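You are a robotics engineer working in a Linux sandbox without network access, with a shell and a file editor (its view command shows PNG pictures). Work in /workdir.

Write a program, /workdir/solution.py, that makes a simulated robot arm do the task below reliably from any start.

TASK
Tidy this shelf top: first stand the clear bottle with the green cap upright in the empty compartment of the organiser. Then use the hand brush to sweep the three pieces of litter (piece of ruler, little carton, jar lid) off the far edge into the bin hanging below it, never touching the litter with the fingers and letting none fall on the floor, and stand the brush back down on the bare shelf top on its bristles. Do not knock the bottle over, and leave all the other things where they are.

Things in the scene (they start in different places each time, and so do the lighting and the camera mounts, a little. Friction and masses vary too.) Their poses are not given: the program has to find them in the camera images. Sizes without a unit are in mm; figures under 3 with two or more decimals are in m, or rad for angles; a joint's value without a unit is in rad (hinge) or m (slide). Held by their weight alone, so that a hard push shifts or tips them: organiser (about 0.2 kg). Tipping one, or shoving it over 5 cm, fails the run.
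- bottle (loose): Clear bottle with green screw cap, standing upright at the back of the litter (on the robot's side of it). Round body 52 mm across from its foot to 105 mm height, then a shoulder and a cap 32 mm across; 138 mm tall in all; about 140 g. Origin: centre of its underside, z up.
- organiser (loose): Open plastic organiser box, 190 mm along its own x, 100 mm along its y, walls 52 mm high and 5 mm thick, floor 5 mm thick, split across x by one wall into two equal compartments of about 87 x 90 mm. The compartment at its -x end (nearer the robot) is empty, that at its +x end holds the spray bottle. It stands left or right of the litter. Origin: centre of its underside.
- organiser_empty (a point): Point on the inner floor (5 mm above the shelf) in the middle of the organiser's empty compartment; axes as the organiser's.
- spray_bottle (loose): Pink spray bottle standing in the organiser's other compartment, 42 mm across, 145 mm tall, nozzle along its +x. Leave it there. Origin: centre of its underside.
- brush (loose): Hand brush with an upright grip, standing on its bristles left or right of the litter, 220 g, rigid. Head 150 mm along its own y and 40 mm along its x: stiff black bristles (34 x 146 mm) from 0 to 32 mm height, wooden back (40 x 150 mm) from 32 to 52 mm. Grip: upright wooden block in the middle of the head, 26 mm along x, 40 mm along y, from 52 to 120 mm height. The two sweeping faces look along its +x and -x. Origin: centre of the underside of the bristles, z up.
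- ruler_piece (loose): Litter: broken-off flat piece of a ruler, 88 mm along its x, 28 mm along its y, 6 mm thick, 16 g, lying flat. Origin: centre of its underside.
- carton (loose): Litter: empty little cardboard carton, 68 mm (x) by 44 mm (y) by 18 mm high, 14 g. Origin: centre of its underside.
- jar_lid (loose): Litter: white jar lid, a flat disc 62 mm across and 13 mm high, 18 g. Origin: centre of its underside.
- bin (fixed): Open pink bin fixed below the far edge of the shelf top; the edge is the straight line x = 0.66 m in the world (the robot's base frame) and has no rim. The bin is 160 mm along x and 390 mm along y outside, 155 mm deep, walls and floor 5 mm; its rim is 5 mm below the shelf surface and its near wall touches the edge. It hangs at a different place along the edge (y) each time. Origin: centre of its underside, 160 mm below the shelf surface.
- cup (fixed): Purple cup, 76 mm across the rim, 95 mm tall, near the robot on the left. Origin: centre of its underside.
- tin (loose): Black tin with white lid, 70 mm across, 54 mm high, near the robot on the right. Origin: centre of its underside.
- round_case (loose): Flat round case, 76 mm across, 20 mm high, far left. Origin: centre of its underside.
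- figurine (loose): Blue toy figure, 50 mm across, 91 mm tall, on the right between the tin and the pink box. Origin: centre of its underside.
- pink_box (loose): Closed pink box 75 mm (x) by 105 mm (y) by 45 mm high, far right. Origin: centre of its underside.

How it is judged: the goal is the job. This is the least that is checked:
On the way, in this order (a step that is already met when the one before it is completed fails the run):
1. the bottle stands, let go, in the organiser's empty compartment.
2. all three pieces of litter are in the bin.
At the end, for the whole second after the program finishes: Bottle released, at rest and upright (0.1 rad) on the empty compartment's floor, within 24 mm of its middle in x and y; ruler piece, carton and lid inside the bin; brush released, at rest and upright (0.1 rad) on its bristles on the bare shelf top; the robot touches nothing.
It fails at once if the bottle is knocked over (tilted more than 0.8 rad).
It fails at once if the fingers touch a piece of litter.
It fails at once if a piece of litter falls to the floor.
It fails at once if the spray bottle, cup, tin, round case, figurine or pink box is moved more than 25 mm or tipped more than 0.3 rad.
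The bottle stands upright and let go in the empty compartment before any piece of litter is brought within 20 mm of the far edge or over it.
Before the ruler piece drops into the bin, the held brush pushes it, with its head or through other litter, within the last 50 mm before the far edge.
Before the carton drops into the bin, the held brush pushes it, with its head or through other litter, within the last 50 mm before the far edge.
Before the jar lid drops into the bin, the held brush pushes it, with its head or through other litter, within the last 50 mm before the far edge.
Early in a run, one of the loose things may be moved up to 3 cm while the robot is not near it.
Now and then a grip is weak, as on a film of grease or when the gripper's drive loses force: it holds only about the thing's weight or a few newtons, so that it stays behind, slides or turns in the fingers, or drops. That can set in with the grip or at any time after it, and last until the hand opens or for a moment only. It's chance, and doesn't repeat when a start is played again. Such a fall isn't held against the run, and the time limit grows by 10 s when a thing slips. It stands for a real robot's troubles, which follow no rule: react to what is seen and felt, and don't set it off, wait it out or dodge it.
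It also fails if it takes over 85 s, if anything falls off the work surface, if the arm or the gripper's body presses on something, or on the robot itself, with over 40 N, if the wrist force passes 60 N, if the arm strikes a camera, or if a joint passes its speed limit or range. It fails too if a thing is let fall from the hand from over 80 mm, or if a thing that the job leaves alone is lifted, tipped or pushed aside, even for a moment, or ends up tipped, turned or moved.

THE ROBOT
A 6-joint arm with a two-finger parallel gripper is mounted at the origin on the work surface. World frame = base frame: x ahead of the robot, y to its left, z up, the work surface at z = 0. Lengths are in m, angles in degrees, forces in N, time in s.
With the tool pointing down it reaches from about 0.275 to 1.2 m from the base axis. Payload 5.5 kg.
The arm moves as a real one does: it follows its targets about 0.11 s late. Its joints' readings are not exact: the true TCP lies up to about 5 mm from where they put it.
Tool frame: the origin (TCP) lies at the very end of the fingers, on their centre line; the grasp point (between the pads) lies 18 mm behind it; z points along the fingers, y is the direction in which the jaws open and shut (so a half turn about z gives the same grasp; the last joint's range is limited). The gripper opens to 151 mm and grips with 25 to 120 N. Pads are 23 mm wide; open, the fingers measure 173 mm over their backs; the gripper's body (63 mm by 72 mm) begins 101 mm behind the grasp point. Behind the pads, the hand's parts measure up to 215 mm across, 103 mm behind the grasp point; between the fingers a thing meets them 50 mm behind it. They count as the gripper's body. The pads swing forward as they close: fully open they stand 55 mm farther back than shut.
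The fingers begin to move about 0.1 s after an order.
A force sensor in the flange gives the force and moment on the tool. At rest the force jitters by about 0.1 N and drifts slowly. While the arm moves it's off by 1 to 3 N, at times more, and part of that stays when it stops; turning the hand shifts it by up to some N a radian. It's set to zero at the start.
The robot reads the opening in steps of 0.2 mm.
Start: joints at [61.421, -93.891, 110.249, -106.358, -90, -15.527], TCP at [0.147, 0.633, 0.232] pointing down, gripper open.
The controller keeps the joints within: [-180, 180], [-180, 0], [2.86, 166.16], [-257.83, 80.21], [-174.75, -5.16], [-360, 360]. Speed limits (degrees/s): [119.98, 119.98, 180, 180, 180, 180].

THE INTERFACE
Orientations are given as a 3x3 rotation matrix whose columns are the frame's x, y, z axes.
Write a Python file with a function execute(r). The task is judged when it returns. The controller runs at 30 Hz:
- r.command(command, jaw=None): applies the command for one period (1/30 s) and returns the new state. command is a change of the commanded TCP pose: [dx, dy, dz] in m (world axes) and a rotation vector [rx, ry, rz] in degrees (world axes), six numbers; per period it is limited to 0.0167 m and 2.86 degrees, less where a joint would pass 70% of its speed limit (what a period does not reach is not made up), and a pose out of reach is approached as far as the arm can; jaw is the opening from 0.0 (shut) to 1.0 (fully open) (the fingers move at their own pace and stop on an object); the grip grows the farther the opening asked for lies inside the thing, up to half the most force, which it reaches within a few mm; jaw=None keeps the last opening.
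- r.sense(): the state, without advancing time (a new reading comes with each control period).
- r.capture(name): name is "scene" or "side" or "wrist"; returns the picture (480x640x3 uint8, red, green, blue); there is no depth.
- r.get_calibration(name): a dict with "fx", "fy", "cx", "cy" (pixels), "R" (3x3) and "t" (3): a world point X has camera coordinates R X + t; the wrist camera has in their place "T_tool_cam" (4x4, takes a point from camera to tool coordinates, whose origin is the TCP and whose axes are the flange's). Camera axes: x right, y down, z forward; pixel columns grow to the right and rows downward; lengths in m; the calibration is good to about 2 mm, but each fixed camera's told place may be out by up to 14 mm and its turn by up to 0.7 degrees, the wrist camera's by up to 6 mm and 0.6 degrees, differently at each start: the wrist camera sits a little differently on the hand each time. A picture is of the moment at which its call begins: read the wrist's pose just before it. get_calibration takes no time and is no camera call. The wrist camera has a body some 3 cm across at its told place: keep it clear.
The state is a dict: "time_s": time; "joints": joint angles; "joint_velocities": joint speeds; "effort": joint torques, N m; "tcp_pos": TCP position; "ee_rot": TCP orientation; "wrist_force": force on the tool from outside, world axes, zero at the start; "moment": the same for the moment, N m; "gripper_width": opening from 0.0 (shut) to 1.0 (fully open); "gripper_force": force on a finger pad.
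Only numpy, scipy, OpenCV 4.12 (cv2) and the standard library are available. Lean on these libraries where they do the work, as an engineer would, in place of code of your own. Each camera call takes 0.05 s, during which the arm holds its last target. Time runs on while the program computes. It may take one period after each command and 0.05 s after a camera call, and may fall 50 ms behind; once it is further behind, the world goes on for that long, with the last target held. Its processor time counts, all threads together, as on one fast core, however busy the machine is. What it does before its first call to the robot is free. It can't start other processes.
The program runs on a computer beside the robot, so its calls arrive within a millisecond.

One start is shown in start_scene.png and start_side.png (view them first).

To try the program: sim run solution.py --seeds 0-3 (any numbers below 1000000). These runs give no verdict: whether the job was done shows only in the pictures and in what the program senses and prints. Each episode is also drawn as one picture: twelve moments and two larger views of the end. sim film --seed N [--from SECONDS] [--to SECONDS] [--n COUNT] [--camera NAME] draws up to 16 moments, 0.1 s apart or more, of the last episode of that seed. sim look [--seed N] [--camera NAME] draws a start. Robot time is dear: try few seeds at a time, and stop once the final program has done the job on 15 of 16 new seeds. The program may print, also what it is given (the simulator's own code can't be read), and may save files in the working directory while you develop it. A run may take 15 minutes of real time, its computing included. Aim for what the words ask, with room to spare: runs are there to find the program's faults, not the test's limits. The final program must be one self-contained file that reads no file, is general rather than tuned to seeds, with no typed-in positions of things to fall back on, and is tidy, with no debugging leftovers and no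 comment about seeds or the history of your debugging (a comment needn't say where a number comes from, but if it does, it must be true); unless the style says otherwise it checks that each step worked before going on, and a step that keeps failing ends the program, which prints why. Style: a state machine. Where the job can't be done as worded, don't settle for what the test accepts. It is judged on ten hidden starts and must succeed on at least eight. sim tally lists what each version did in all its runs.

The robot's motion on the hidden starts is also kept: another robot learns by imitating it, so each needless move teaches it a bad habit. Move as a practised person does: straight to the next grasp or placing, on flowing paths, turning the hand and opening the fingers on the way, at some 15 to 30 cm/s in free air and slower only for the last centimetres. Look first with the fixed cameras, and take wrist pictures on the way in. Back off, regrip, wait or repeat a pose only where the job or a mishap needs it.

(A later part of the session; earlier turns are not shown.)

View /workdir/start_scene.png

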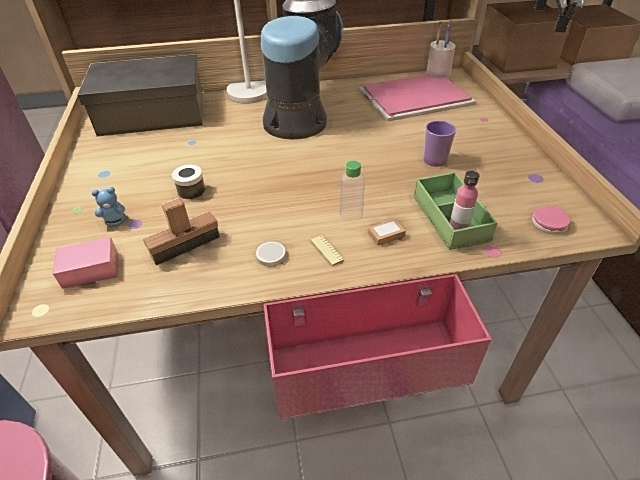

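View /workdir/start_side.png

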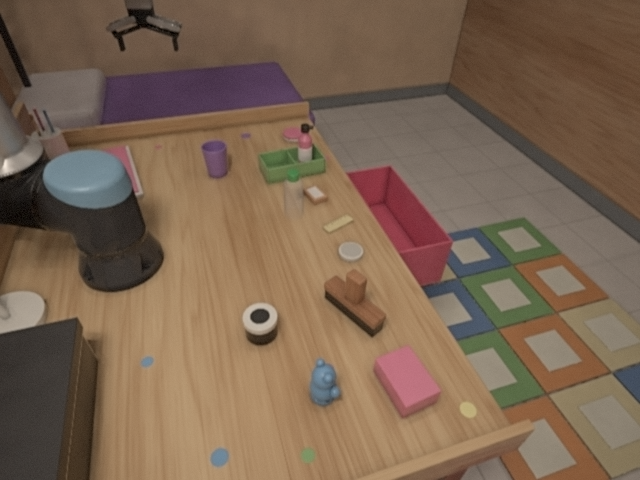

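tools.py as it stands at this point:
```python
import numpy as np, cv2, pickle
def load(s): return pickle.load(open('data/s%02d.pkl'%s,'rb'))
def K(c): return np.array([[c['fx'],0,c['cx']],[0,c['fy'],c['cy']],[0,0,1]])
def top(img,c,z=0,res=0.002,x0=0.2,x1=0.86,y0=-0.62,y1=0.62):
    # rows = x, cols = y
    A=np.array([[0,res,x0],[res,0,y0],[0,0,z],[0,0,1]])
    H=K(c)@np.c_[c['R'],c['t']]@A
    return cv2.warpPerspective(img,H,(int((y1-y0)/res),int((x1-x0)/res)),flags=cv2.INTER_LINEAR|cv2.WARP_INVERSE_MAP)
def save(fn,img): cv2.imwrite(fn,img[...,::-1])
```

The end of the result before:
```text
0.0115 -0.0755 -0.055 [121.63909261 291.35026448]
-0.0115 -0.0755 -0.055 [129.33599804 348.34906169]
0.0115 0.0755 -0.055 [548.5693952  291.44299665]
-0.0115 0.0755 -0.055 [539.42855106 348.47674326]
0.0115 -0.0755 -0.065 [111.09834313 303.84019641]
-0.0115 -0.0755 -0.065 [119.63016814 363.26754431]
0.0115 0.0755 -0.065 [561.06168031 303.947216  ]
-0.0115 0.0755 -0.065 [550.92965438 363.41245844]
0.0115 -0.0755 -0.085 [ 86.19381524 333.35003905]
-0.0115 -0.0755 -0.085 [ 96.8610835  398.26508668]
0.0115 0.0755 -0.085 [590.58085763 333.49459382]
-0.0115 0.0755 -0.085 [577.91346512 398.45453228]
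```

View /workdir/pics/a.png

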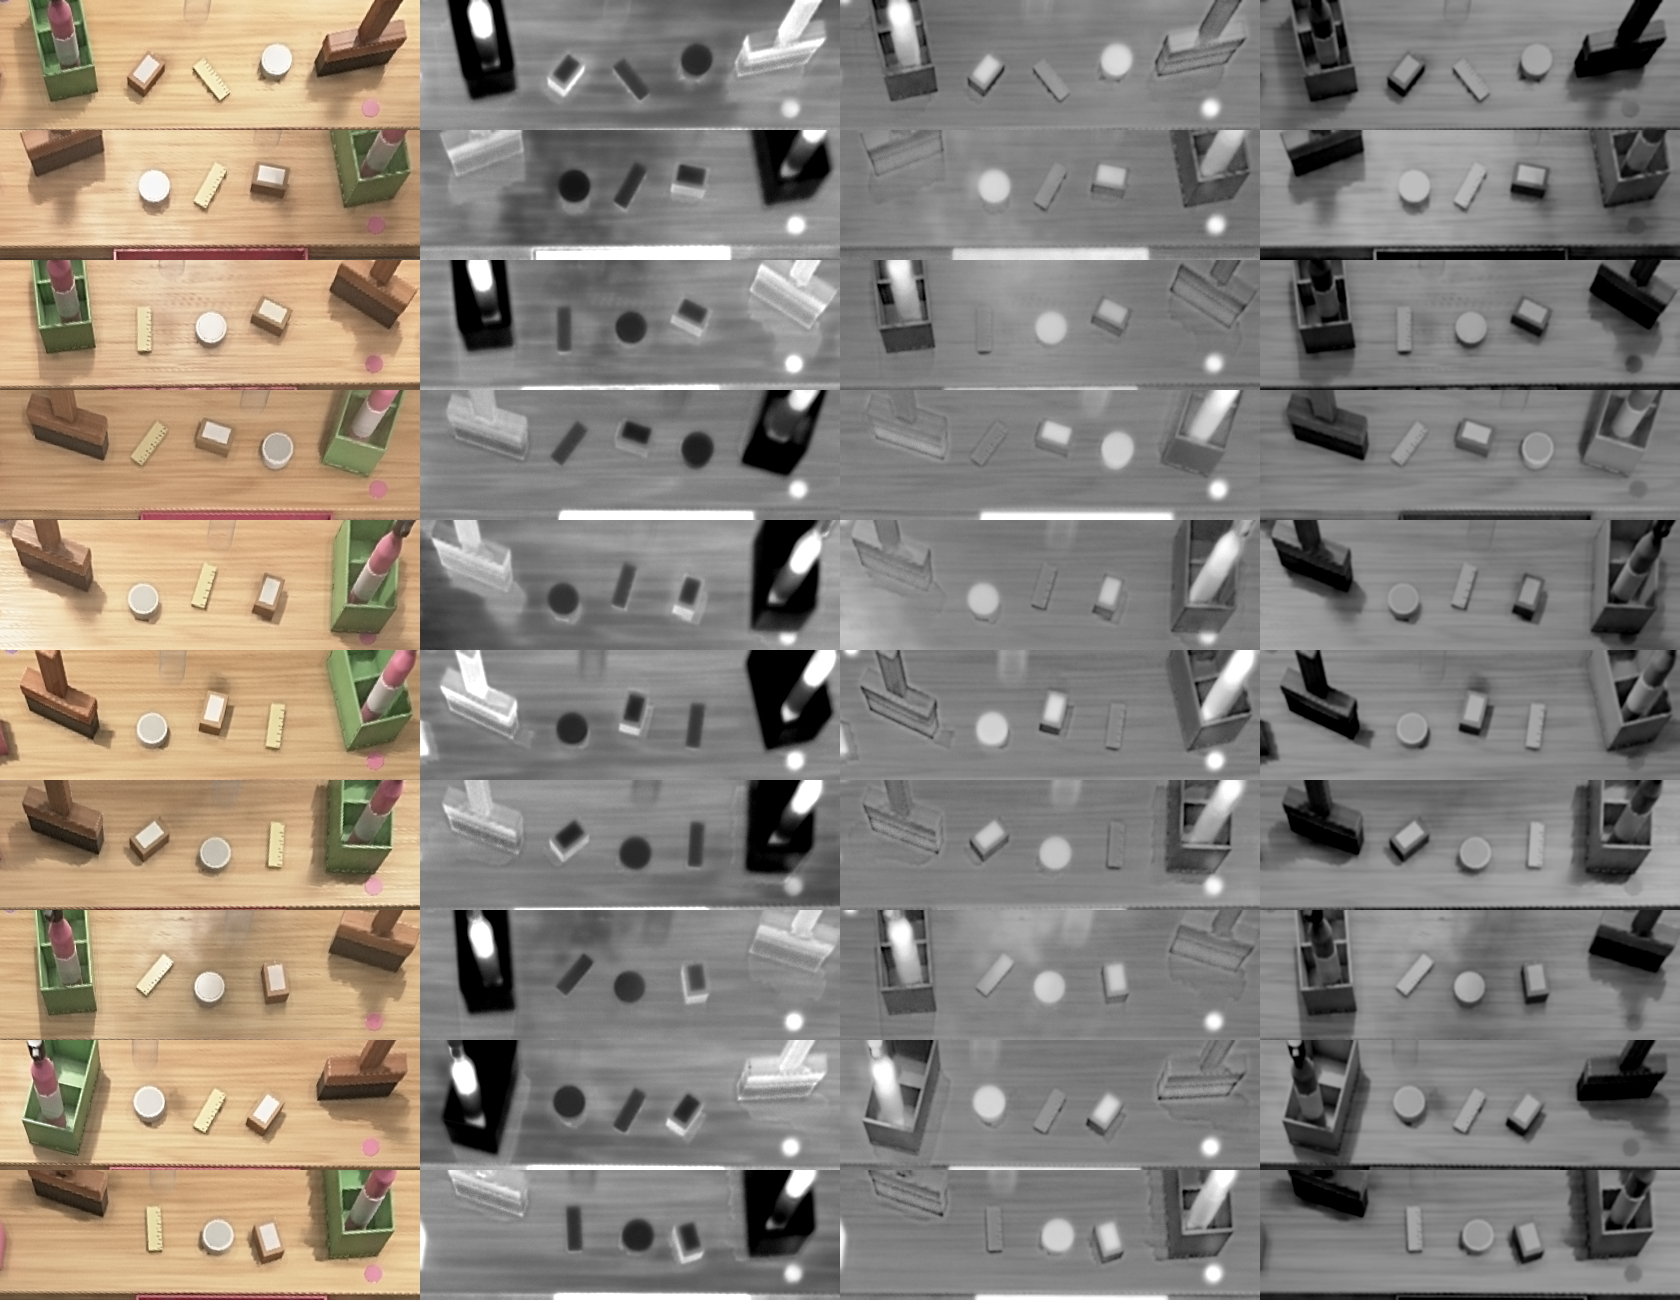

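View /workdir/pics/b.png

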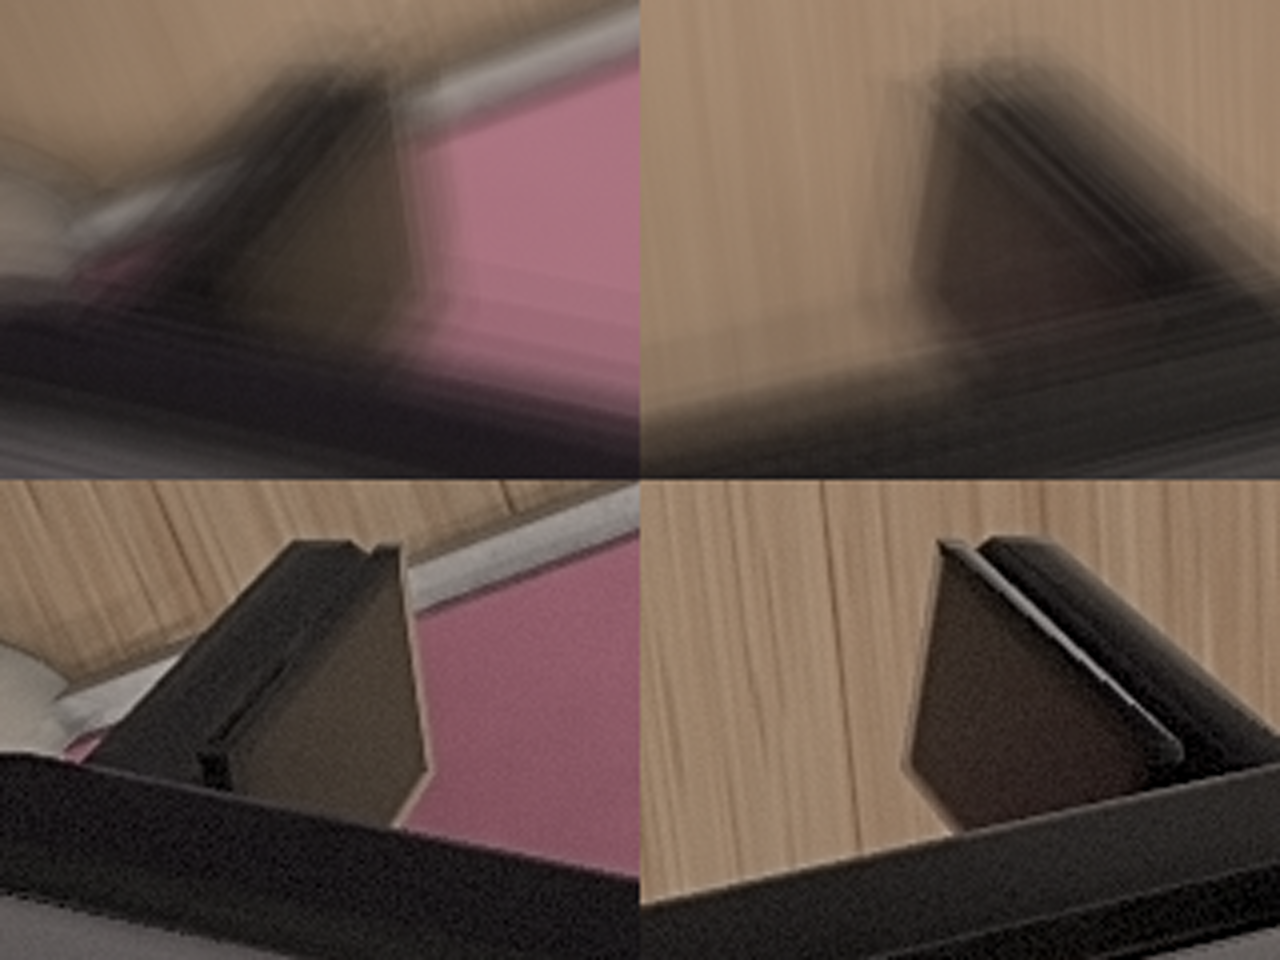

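```bash
cd /workdir; cat > p1_vision.py <<'E'
"""Tidy the shelf top: bottle into the organiser, then litter into the bin with the brush.

The job is a state machine (class Job).  Things are found by fitting their known shapes
to the pictures; the hand moves by overlapping smooth moves, so that paths flow and can
be corrected on the way.  Units: m, rad, s, N.  A pose on the shelf is (x, y, yaw).
"""
import itertools
from collections import namedtuple

import cv2
import numpy as np
from scipy.optimize import least_squares
from scipy.spatial.transform import Rotation

cv2.setNumThreads(1)


# ---------------------------------------------------------------- shapes

def box(sx, sy, z0, z1):
    return np.array(list(itertools.product((-sx / 2, sx / 2), (-sy / 2, sy / 2), (z0, z1))))


def cylinder(radius, z0, z1):
    angles = np.linspace(0, 2 * np.pi, 20, endpoint=False)
    return np.array([(radius * np.cos(a), radius * np.sin(a), z) for a in angles for z in (z0, z1)])


EDGE_X = 0.66
BIN_X = EDGE_X + 0.08
BIN_HALF_WIDTH = 0.19
BOTTLE_RADIUS, BOTTLE_HEIGHT = 0.026, 0.138
CAP_Z = 0.129
WALL_HEIGHT, FLOOR_Z = 0.052, 0.005
COMPARTMENT_X = -0.04625
BRISTLE_HALF_DEPTH, BRISTLE_HALF_WIDTH = 0.017, 0.073
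JAW_SPAN = 0.151

# A shape is a list of convex parts, each given by its corners.
CAP = [cylinder(0.016, 0.120, BOTTLE_HEIGHT)]
BOTTLE = [cylinder(BOTTLE_RADIUS, 0, 0.115)] + CAP
ORGANISER = [box(0.19, 0.10, 0, WALL_HEIGHT)]
BRUSH = [box(0.034, 0.146, 0, 0.032), box(0.04, 0.15, 0.032, 0.052), box(0.026, 0.04, 0.052, 0.12)]
BIN = [box(0.16, 0.39, -0.16, -0.005)]
LITTER_SIZE = {"ruler": (0.088, 0.028, 0.006), "carton": (0.068, 0.044, 0.018),
               "lid": (0.062, 0.062, 0.013)}

Piece = namedtuple("Piece", "kind pose")


def rot_z(yaw):
    c, s = np.cos(yaw), np.sin(yaw)
    return np.array([[c, -s, 0], [s, c, 0], [0, 0, 1]])


def place(points, pose):
    return points @ rot_z(pose[2]).T + (pose[0], pose[1], 0)


def wrap_half_turn(angle):
    return (angle + np.pi / 2) % np.pi - np.pi / 2


# ---------------------------------------------------------------- vision

class Camera:
    """Pinhole camera: a point X has camera coordinates R X + t."""

    def __init__(self, K, R, t):
        self.K, self.R, self.t = K, np.asarray(R, float), np.asarray(t, float)

    @staticmethod
    def told(cal):
        """A fixed camera in the world frame, the wrist camera in the tool frame."""
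        K = np.array([[cal["fx"], 0, cal["cx"]], [0, cal["fy"], cal["cy"]], [0, 0, 1]])
        if "T_tool_cam" in cal:
            T = np.linalg.inv(cal["T_tool_cam"])
            return Camera(K, T[:3, :3], T[:3, 3])
        return Camera(K, cal["R"], cal["t"])

    def nudged(self, d):
        """The camera shifted by d[:3] and turned by d[3:], both along its own axes."""
        turn = Rotation.from_rotvec(d[3:6]).as_matrix()
        return Camera(self.K, turn @ self.R, turn @ (self.t - d[:3]))

    def carried(self, position, rotation):
        """The camera in the world when its own frame stands at the given pose."""
        R = self.R @ rotation.T
        return Camera(self.K, R, self.t - R @ position)

    def project(self, points):
        p = (points @ self.R.T + self.t) @ self.K.T
        return p[..., :2] / p[..., 2:]

    def to_plane(self, pixel, z):
        origin = -self.R.T @ self.t
        ray = self.R.T @ np.linalg.solve(self.K, (pixel[0], pixel[1], 1.0))
        return (origin + ray * (z - origin[2]) / ray[2])[:2]


class Picture:
    """Colour cues as log ratios, which shadows and exposure hardly change."""
    LOG = np.log(np.arange(256, dtype=np.float32) + 12)

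    def __init__(self, rgb):
        red, green, blue = cv2.split(cv2.LUT(cv2.GaussianBlur(rgb, (3, 3), 0.7), self.LOG))
        self.light = green
        self.red = red - green
        self.blue = blue - green

    def greenness(self):
        return np.clip(-np.maximum(self.red, self.blue), -0.2, 0.1)

    def pinkness(self):
        return np.clip(np.minimum(self.red - 0.3, self.blue), -0.15, 0.15)

    def brownness(self):
        """High on dark wood and black bristles, low on the shelf and on coloured things."""
        coloured = np.maximum(self.blue, 0) + np.maximum(-self.red, 0)
        return np.clip(self.red, 0, 0.5) - 0.6 * self.light - 4 * coloured


def blobs(mask, min_area):
    """(area, centre, pixels) of each patch, the largest first."""
    count, labels, stats, centres = cv2.connectedComponentsWithStats(mask.astype(np.uint8))
    found = []
    for i in range(1, count):
        x, y, w, h, area = stats[i]
        if area >= min_area:
            rows, cols = np.nonzero(labels[y:y + h, x:x + w] == i)
            found.append((area, centres[i], np.c_[cols + x, rows + y]))
    return sorted(found, key=lambda blob: -blob[0])


def silhouette(camera, shape, pose, size=(480, 640), origin=(0, 0)):
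    mask = np.zeros(size, np.uint8)
    for part in shape:
        pixels = (camera.project(place(part, pose)) - origin) * 16
        cv2.fillConvexPoly(mask, cv2.convexHull(pixels.round().astype(np.int32)), 1, shift=4)
    return mask


def outline(camera, shape, pose):
    """Points of the shape that lie on its outline, and the outward normals in the picture."""
    hulls = []
    for part in shape:
        pixels = camera.project(place(part, pose))
        order = cv2.convexHull(pixels.astype(np.float32), returnPoints=False)[:, 0]
        side = np.roll(pixels[order], -1, 0) - pixels[order]
        length = np.linalg.norm(side, axis=1) + 1e-9
        hulls.append((part[order], pixels[order], side[:, ::-1] * (1, -1) / length[:, None], length))
    points, normals = [], []
    for hull in hulls:
        corners, _, normal, length = hull
        counts = np.ceil(length / max(2.0, length.sum() / 100)).astype(int)
        index = np.repeat(np.arange(len(counts)), counts)
        along = np.concatenate([(np.arange(n) + 0.5) / n for n in counts])[:, None]
        p = corners[index] * (1 - along) + np.roll(corners, -1, 0)[index] * along
        beyond = camera.project(place(p, pose)) + normal[index]
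        free = np.ones(len(p), bool)
        for other in hulls:
            if other is not hull:
                free &= ((beyond[:, None] - other[1]) * other[2]).sum(2).max(1) > 0.5
        points.append(p[free])
        normals.append(normal[index][free])
    return np.vstack(points), np.vstack(normals)


def find_steps(cue, pixels, normals, reach):
    """Along each normal: where the cue falls most steeply, and by how much."""
    offsets = np.arange(-reach - 1, reach + 1.01, 0.5)
    grid = (pixels[:, None] + offsets[:, None] * normals[:, None]).astype(np.float32)
    profile = cv2.remap(cue, grid, None, cv2.INTER_LINEAR, borderMode=cv2.BORDER_REPLICATE)
    fall = profile[:, :-4] - profile[:, 4:]
    offsets = offsets[2:-2]
    peak = fall.max(1)
    near = np.abs(offsets - offsets[fall.argmax(1)][:, None]) <= 1.5
    weight = near * np.maximum(fall - 0.5 * peak[:, None], 1e-9)
    shift = (weight * offsets).sum(1) / weight.sum(1)
    return pixels + shift[:, None] * normals, peak


def fit_outline(camera, cue, shape, pose, min_step, reaches=(6, 3, 2), turns=True):
    """Pull the shape's outline onto the cue's edges: (pose, share of the outline seen)."""
    pose = np.array(pose, float)
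    free = np.eye(3)[:3 if turns else 2] * 1e-4
    for reach in reaches:
        points, normals = outline(camera, shape, pose)
        pixels = camera.project(place(points, pose))
        edges, step = find_steps(cue, pixels, normals, reach)
        gap = ((edges - pixels) * normals).sum(1)
        J = np.stack([((camera.project(place(points, pose + d)) - pixels) * normals).sum(1)
                      for d in free], 1)
        seen = step > min_step
        if seen.sum() < 8:
            return pose, 0.0
        weight = seen * 1.0
        for _ in range(4):
            change = np.linalg.lstsq(J * weight[:, None], gap * weight, rcond=None)[0]
            miss = gap - J @ change
            weight = seen / np.sqrt(1 + (miss / max(0.7, reach / 4)) ** 2)
        pose += change @ free
    return pose, float(np.mean(seen & (np.abs(miss) < 1.5)))


def search(camera, cue, shape, centre, radius, yaws, shrink=1):
    """The pose within `radius` pixels of `centre` whose silhouette stands out best."""
    height = np.vstack(shape)[:, 2].mean()
    middle = camera.project(np.array([centre[0], centre[1], height]))
    extent = max(np.abs(camera.project(place(np.vstack(shape), (*centre, yaw))) - middle).max()
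                 for yaw in yaws)
    small = Camera(np.diag([1 / shrink, 1 / shrink, 1]) @ camera.K, camera.R, camera.t)
    half, radius = int(extent / shrink) + 6, int(radius / shrink)
    origin = middle / shrink - half
    corner = (origin - radius) * shrink
    window = cv2.warpAffine(cue, np.array([[shrink, 0, corner[0]], [0, shrink, corner[1]]]),
                            (2 * (half + radius) + 1,) * 2, borderMode=cv2.BORDER_REPLICATE,
                            flags=cv2.INTER_LINEAR | cv2.WARP_INVERSE_MAP)
    results = []
    for yaw in yaws:
        inside = silhouette(small, shape, (*centre, yaw), (2 * half + 1,) * 2, origin)
        ring = cv2.dilate(inside, np.ones((9, 9), np.uint8)) - inside
        kernel = (inside / inside.sum() - ring / ring.sum()).astype(np.float32)
        _, score, _, where = cv2.minMaxLoc(cv2.matchTemplate(window, kernel, cv2.TM_CCORR))
        results.append((score, yaw, where))
    _, yaw, where = max(results)
    return np.r_[camera.to_plane(middle + (np.array(where) - radius) * shrink, height), yaw]


def on_shelf(point):
    """Within the part of the shelf top where the job's things can stand."""
    return 0.28 < point[0] < EDGE_X and abs(point[1]) < 0.48


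def find_bottle(camera, picture, near=None, within=0.06):
    """The upright bottle's pose, from its cap, or None."""
    cue = picture.greenness()
    if near is not None:
        size = np.ptp(camera.project(place(CAP[0], (near[0], near[1], 0)))[:, 0])
        guesses = [search(camera, cue, CAP, near[:2], within / 0.032 * size, [0], 1 + int(size / 30))]
    else:
        size = 15
        guesses = [np.r_[camera.to_plane(centre, CAP_Z), 0]
                   for area, centre, _ in blobs(cue > 0.05, 40) if area < 500]
    fits = [fit_outline(camera, cue, CAP, guess, 0.05, (4, 3, 2), turns=False)
            for guess in guesses if on_shelf(guess)]
    pose, seen = max(fits, key=lambda fit: fit[1], default=(None, 0))
    return pose if seen > 0.5 else None


def find_organiser(camera, picture, near=None):
    cue = picture.greenness()
    if near is None:
        patches = [camera.to_plane(centre, WALL_HEIGHT / 2) for _, centre, _ in blobs(cue > 0.03, 600)]
        near = next(filter(on_shelf, patches), None)
        if near is None:
            return None
        yaws = np.radians(np.arange(-60, 61, 8))
    else:
        yaws = near[2] + np.radians([-16, -8, 0, 8, 16])
    guess = search(camera, cue, ORGANISER, near[:2], 24, yaws, 2)
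    pose, seen = fit_outline(camera, cue, ORGANISER, guess, 0.05)
    return pose if seen > 0.5 else None


def find_brush(camera, picture, near=None):
    """The upright brush's pose, or None."""
    cue = picture.brownness()
    if near is None:
        dark = cv2.morphologyEx((cue > np.median(cue) + 0.4).astype(np.uint8), cv2.MORPH_OPEN,
                                np.ones((5, 5), np.uint8))
        centres = [camera.to_plane(centre, 0.04) for _, centre, _ in blobs(dark, 600)]
        guesses = [search(camera, cue, BRUSH, centre, 24, np.radians(np.arange(-90, 90, 10)), 2)
                   for centre in centres if on_shelf(centre)]
        reaches = (6, 3, 2)
    else:
        ends = camera.project(np.array([(near[0], near[1] + d, 0.05) for d in (0, 0.045)]))
        radius = np.linalg.norm(ends[1] - ends[0])
        shrink = 2 + int(radius / 30)
        guesses = [search(camera, cue, BRUSH, near[:2], radius,
                          near[2] + np.radians(np.arange(-21, 22, 7)), shrink)]
        reaches = (3 * shrink, 4, 3)
    fits = [fit_outline(camera, cue, BRUSH, guess, 0.1, reaches) for guess in guesses]
    pose, seen = max(fits, key=lambda fit: fit[1], default=(None, 0))
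    DBG('brush seen', [round(f[1],2) for f in fits])
    return np.r_[pose[:2], wrap_half_turn(pose[2])] if seen > 0.5 else None


def find_litter(camera, picture, hidden):
    """The pieces on the shelf.  All three are less red than the wood around them.

    `hidden` lists the (shape, pose) of things that must not be taken for litter.
    """
    res, x0, y0, z = 0.002, 0.40, -0.30, 0.01
    size = (300, int((EDGE_X - 0.008 - x0) / res))
    plane = np.array([[0, res, x0], [res, 0, y0], [0, 0, z], [0, 0, 1]])
    H = camera.K @ np.c_[camera.R, camera.t] @ plane

    def from_above(image):
        return cv2.warpPerspective(image, H, size, flags=cv2.INTER_LINEAR | cv2.WARP_INVERSE_MAP)

    covered = sum(silhouette(camera, shape, pose) for shape, pose in hidden)
    covered = from_above(cv2.dilate(covered, np.ones((7, 7), np.uint8))) > 0

    def against_wood(cue, gain):
        top = cv2.GaussianBlur(from_above(cue), (0, 0), 1.0)
        top -= np.median(top[~covered])
        top[covered] = 0
        wood = cv2.medianBlur(np.clip(top * gain + 128, 0, 255).astype(np.uint8), 61)
        return top - (wood.astype(np.float32) - 128) / gain

    pale, blue, light = -against_wood(picture.red, 400), against_wood(picture.blue, 300), \
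        against_wood(picture.light, 100)
    mask = ((pale > 0.05) & (light > -0.45) & ~covered).astype(np.uint8)
    candidates = []
    for _, _, pixels in blobs(cv2.morphologyEx(mask, cv2.MORPH_OPEN, np.ones((5, 5), np.uint8)), 90):
        values = pale[pixels[:, 1], pixels[:, 0]]
        contrast = np.percentile(values, 80)
        pixels = pixels[values > 0.55 * contrast]
        points = pixels[:, ::-1] * res + (x0, y0)
        variances, axes = np.linalg.eigh(np.cov(points.T))
        width, length = np.sqrt(12 * variances)
        white = np.mean(blue[pixels[:, 1], pixels[:, 0]]) > 0.5 * contrast
        kind = "ruler" if not white else "lid" if width > 0.042 else "carton"
        DBG(kind, points.mean(0).round(3), 'contrast %.2f blue %.2f light %.2f w %.3f l %.3f'%(contrast, np.mean(blue[pixels[:, 1], pixels[:, 0]]),np.mean(light[pixels[:, 1], pixels[:, 0]]),width,length))
        if contrast < 0.075 or length > 0.11 or width > 0.075:
            continue
        pixel = camera.project(np.r_[points.mean(0), z])
        centre = camera.to_plane(pixel, LITTER_SIZE[kind][2] - 0.002)
        candidates.append(Piece(kind, np.r_[centre, np.arctan2(axes[1, 1], axes[0, 1])]))
    return candidates


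class SceneCalibration:
    """Corrects the scene camera's told pose with the bin, whose size and x are known,
    and with points that the wrist camera has measured.  Also gives the bin's y."""
    PRIOR = np.array([0.007] * 3 + [0.006] * 3)

    def __init__(self, told):
        self.told = self.camera = told
        self.unknowns = np.zeros(7)
        self.marks = []
        self.bin_edges = None

    @property
    def bin_y(self):
        return self.unknowns[6]

    def see_bin(self, picture):
        cue = picture.pinkness()
        patches = [self.told.to_plane(centre, -0.06) for _, centre, _ in blobs(cue > 0, 5000)]
        centre = next((p for p in patches if abs(p[0] - BIN_X) < 0.1 and abs(p[1]) < 0.4), None)
        if centre is None:
            return False
        self.unknowns[6] = search(self.told, cue, BIN, (BIN_X, centre[1]), 30, [0], 2)[1]
        for reach in (14, 5, 3):
            pose = (BIN_X, self.bin_y, 0)
            points, normals = outline(self.camera, BIN, pose)
            edges, step = find_steps(cue, self.camera.project(place(points, pose)), normals, reach)
            seen = step > 0.05
            if seen.mean() < 0.5:
                return False
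            self.bin_edges = points[seen], normals[seen], edges[seen]
            self.solve()
        return True

    def add_mark(self, seen_at, true_at, z):
        """What this camera put at `seen_at` really stands at `true_at`."""
        self.marks.append((np.r_[true_at[:2], z], self.camera.project(np.r_[seen_at[:2], z])))
        self.solve()

    def solve(self):
        points, normals, edges = self.bin_edges

        def residuals(u):
            camera = self.told.nudged(u[:6])
            miss = ((camera.project(points + (BIN_X, u[6], 0)) - edges) * normals).sum(1)
            marks = [camera.project(point) - pixel for point, pixel in self.marks]
            return np.concatenate([np.arctan(miss) / 1.5, u[:6] / self.PRIOR, *marks])

        self.unknowns = least_squares(residuals, self.unknowns, x_scale=0.01, method="lm",
                                      max_nfev=80, ftol=1e-4).x
        self.camera = self.told.nudged(self.unknowns[:6])


def calibrate_wrist(told, picture):
    """Correct the wrist camera's place on the hand from the tips of the fully open pads."""
    tip_z, half = -0.060, 0.0115
    sides = []
    for s in (-1, 1):
        y = s * JAW_SPAN / 2
        corners = np.array([(half, y + s * 0.011, tip_z), (half, y, tip_z), (-half, y, tip_z),
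                            (-half, y, tip_z - 0.008)])
        sides += [(a, b, (0, y + s * 0.004, tip_z - 0.006)) for a, b in zip(corners, corners[1:])]
    points, normals = [], []
    for a, b, inner in sides:
        pa, pb, pi = told.project(np.array([a, b, inner]))
        normal = (pb - pa)[::-1] * (1, -1) / np.linalg.norm(pb - pa)
        points.append(np.linspace(a, b, 14)[1:-1])
        normals += [normal * np.sign(normal @ (pa - pi))] * 12
    points, normals = np.vstack(points), np.array(normals)
    cue = -(picture.light + picture.red)

    shifts = np.array(list(itertools.product(range(-22, 23, 2), repeat=2)))
    pixels = (told.project(points) + shifts[:, None]).astype(np.float32)
    inside, outside = (cv2.remap(cue, pixels + np.float32(d * normals), None, cv2.INTER_LINEAR)
                       for d in (-5, 5))
    pixels = pixels[np.minimum(inside - outside, 0.6).sum(1).argmax()]
    prior = np.array([0.003] * 3 + [0.005] * 3)
    nudge = np.zeros(6)
    for reach in (9, 4, 3):
        edges, step = find_steps(cue, pixels, normals, reach)

        def residuals(d):
            miss = ((told.nudged(d).project(points) - edges) * normals).sum(1)
            return np.r_[miss * (step > 0.1) / 2, d / prior / 2]

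        fit = least_squares(residuals, nudge, x_scale=0.01, loss="soft_l1", ftol=1e-3)
        nudge = fit.x
        pixels = told.nudged(nudge).project(points)
    agree = np.mean((step > 0.1) & (np.abs(fit.fun[:-6]) < 1))
    DBG('wrist', agree.round(2), (nudge*1000).round(1)); DBG.pix=pixels
    return told.nudged(nudge) if agree > 0.5 else told
E
cat > t1.py <<'E'
from tools import *
import time,sys
def DBG(*a): print('   ',*a)
exec(open('p1_vision.py').read())
np.set_printoptions(precision=3,suppress=True,linewidth=150)
ims=[];ws=[]
def draw(im,cam,shape,pose,k=2,col=(0,0,255)):
    p,_=outline(cam,shape,pose)
    for q in cam.project(place(p,pose)): cv2.circle(im,tuple(((q+.5)*k-.5).round().astype(int)),1,col,-1)
for s in range(24):
    print(s)
    d=load(s); t0=time.process_time()
    P=Picture(d['scene']); sc=SceneCalibration(Camera.told(d['scene_cal'])); ok=sc.see_bin(P); cam=sc.camera
    t1=time.process_time()
    b=find_bottle(cam,P); o=find_organiser(cam,P); br=find_brush(cam,P)
    t2=time.process_time()
    L=find_litter(cam,P,[(BOTTLE,b),(ORGANISER,o),(BRUSH,br)])
    t3=time.process_time()
    w=calibrate_wrist(Camera.told(d['wrist_cal']),Picture(d['wrist']))
    print('  ',ok,(sc.unknowns*1000).round(1),b,o,br,np.diff([t0,t1,t2,t3,time.process_time()]))
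    im=cv2.resize(d['scene'],None,fx=2,fy=2,interpolation=cv2.INTER_CUBIC)
    draw(im,cam,BIN,(BIN_X,sc.bin_y,0));draw(im,cam,CAP,b);draw(im,cam,ORGANISER,o);draw(im,cam,BRUSH,br)
    for p in L:
        z=LITTER_SIZE[p.kind]; draw(im,cam,[cylinder(.031,0,.013) if p.kind=='lid' else box(z[0],z[1],0,z[2])],p.pose)
    ims.append(im[280:860,220:1060])
    wi=d['wrist'].copy()
    for q in DBG.pix: cv2.circle(wi,tuple(q.round().astype(int)),1,(0,255,0),-1)
    ws.append(np.hstack([wi[270:400,60:180],wi[270:400,500:620]]))
save('pics/a.png',np.vstack([np.hstack(ims[i*2:i*2+2]) for i in (2,3,9)]))
save('pics/b.png',np.vstack([np.hstack(ws[i*6:i*6+6]) for i in range(4)]))
E
OMP_NUM_THREADS=1 python3 t1.py
```

View /workdir/pics/a.png

View /workdir/pics/b.png

```text
0
    brush seen [0.21]
Traceback (most recent call last):
  File "/workdir/t1.py", line 17, in <module>
    L=find_litter(cam,P,[(BOTTLE,b),(ORGANISER,o),(BRUSH,br)])
  File "<string>", line 302, in find_litter
  File "<string>", line 302, in <genexpr>
  File "<string>", line 138, in silhouette
  File "<string>", line 57, in place
TypeError: 'NoneType' object is not subscriptable
```

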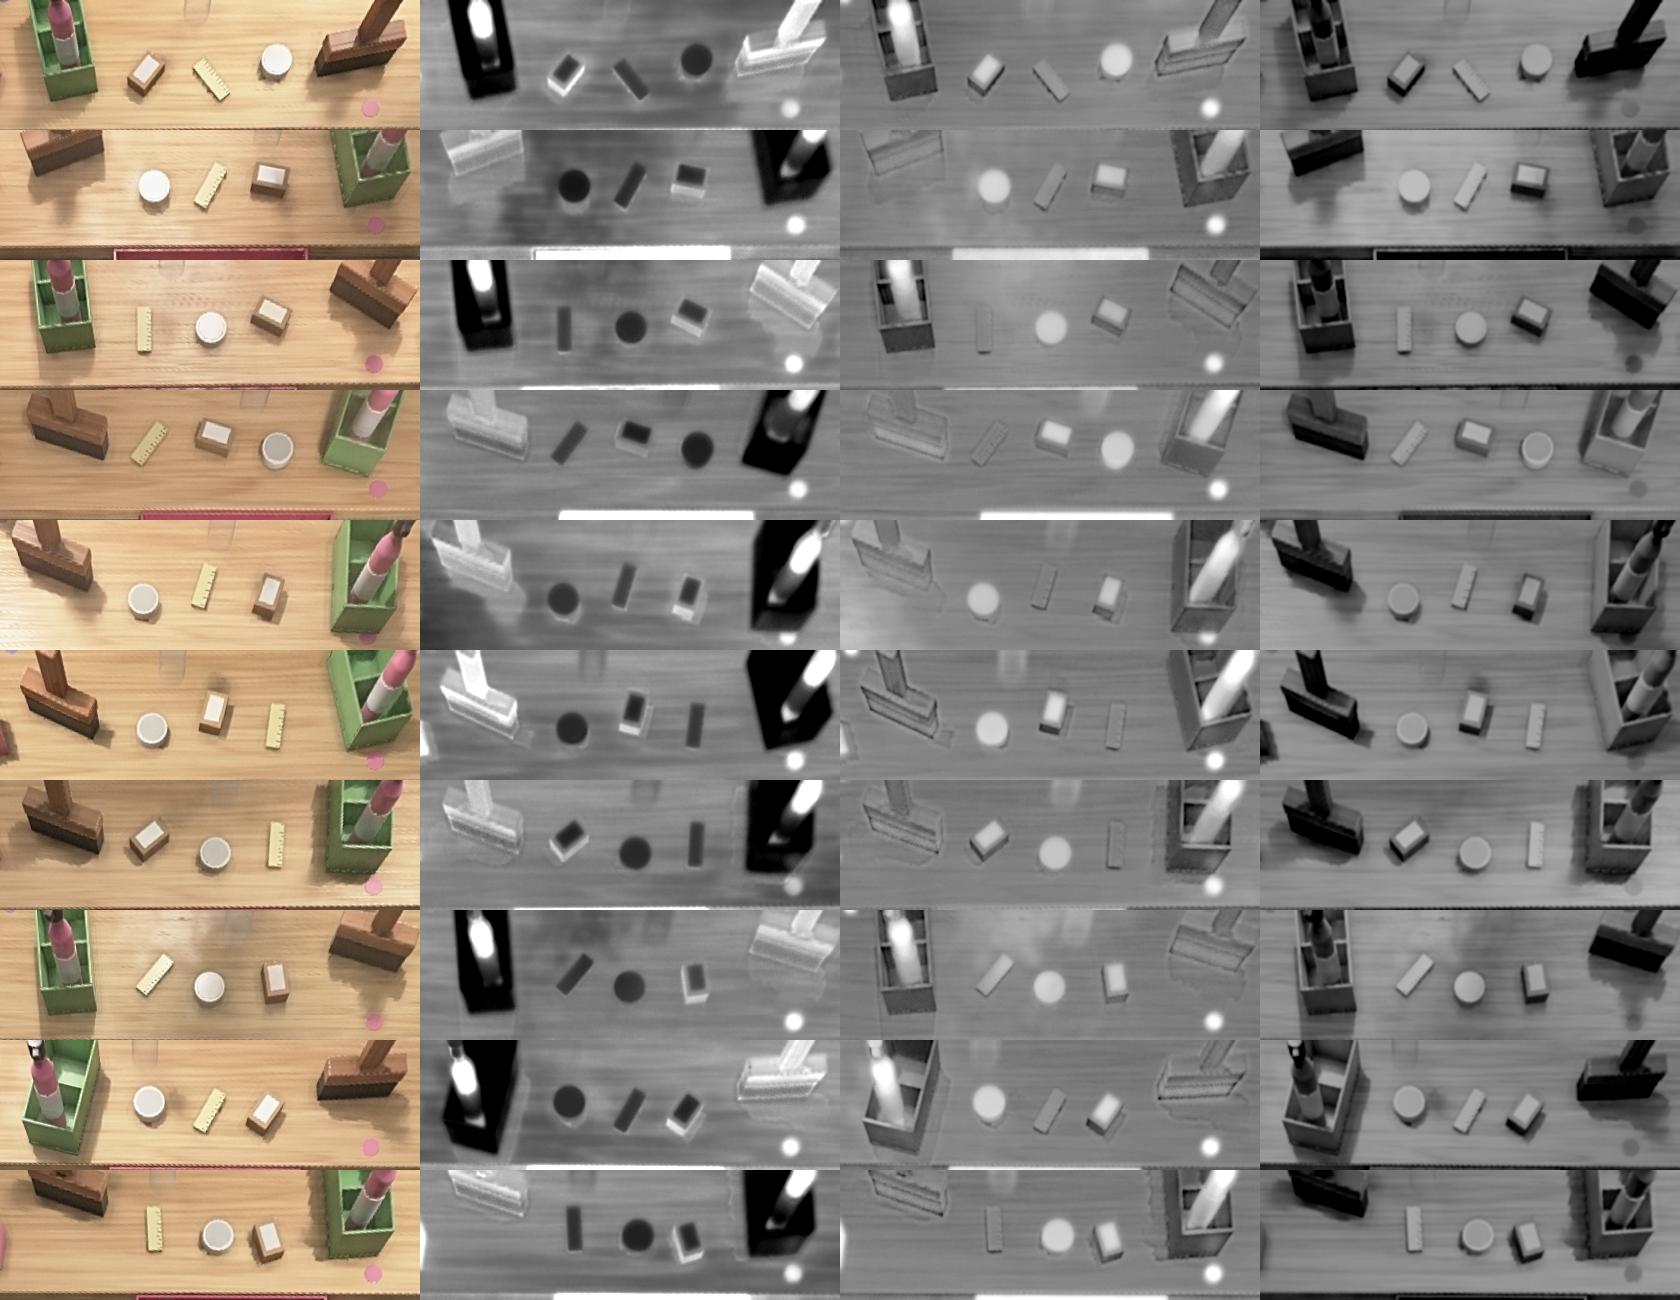

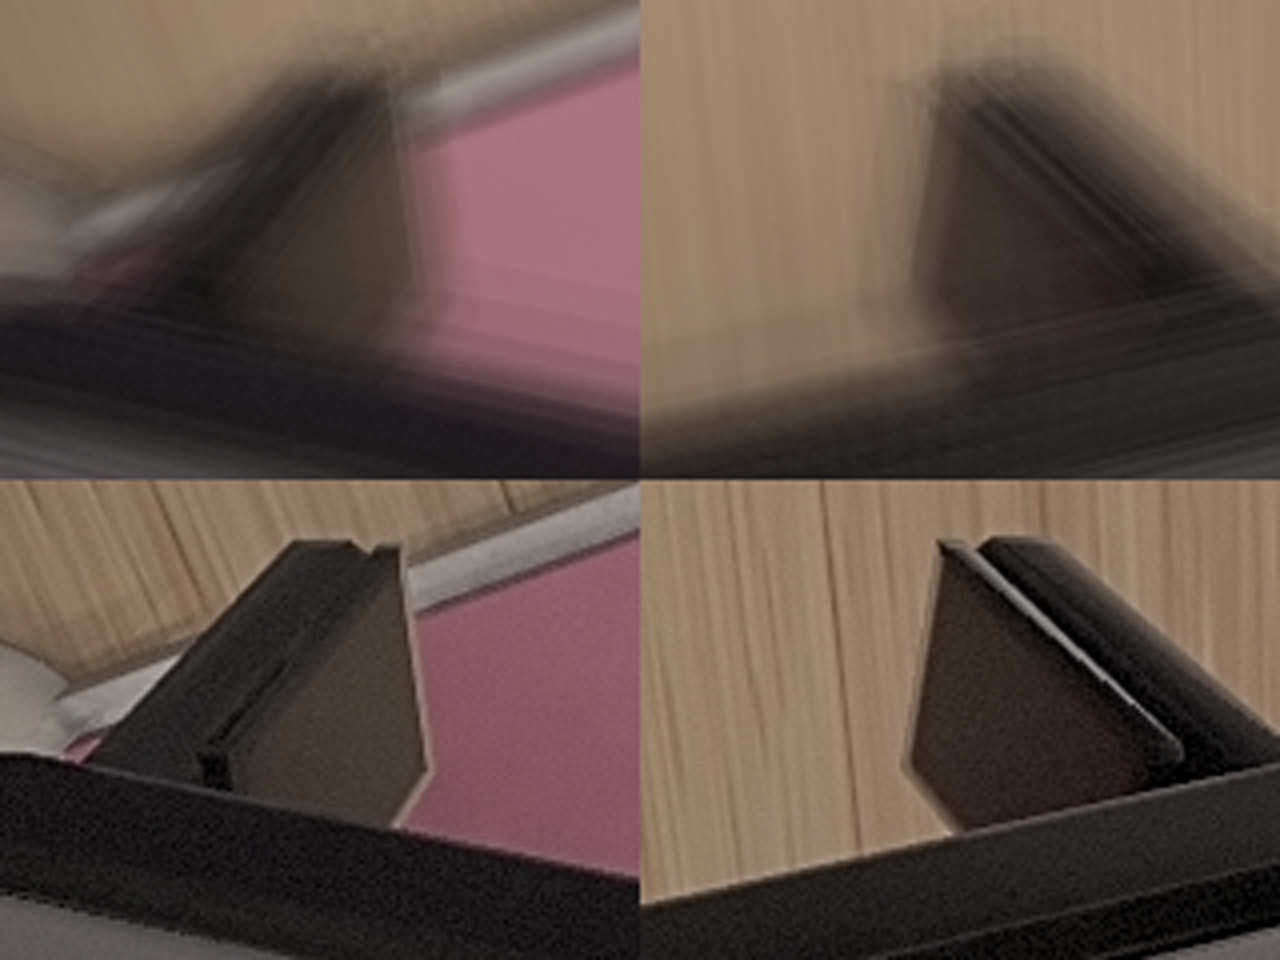

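```bash
cd /workdir; cat > t2.py <<'E'
from tools import *
def DBG(*a): print('   ',*a)
exec(open('p1_vision.py').read())
rows=[]
for s in (0,4,7):
    P=Picture(load(s)['scene'])
    c=P.brownness()
    rows.append(np.hstack([np.clip((c-np.median(c))*150+100,0,255),(P.greenness()+.2)*800,(P.pinkness()+.15)*800]).astype(np.uint8))
cv2.imwrite('pics/a.png',np.vstack(rows))
E
python3 t2.py
```

View /workdir/pics/a.png

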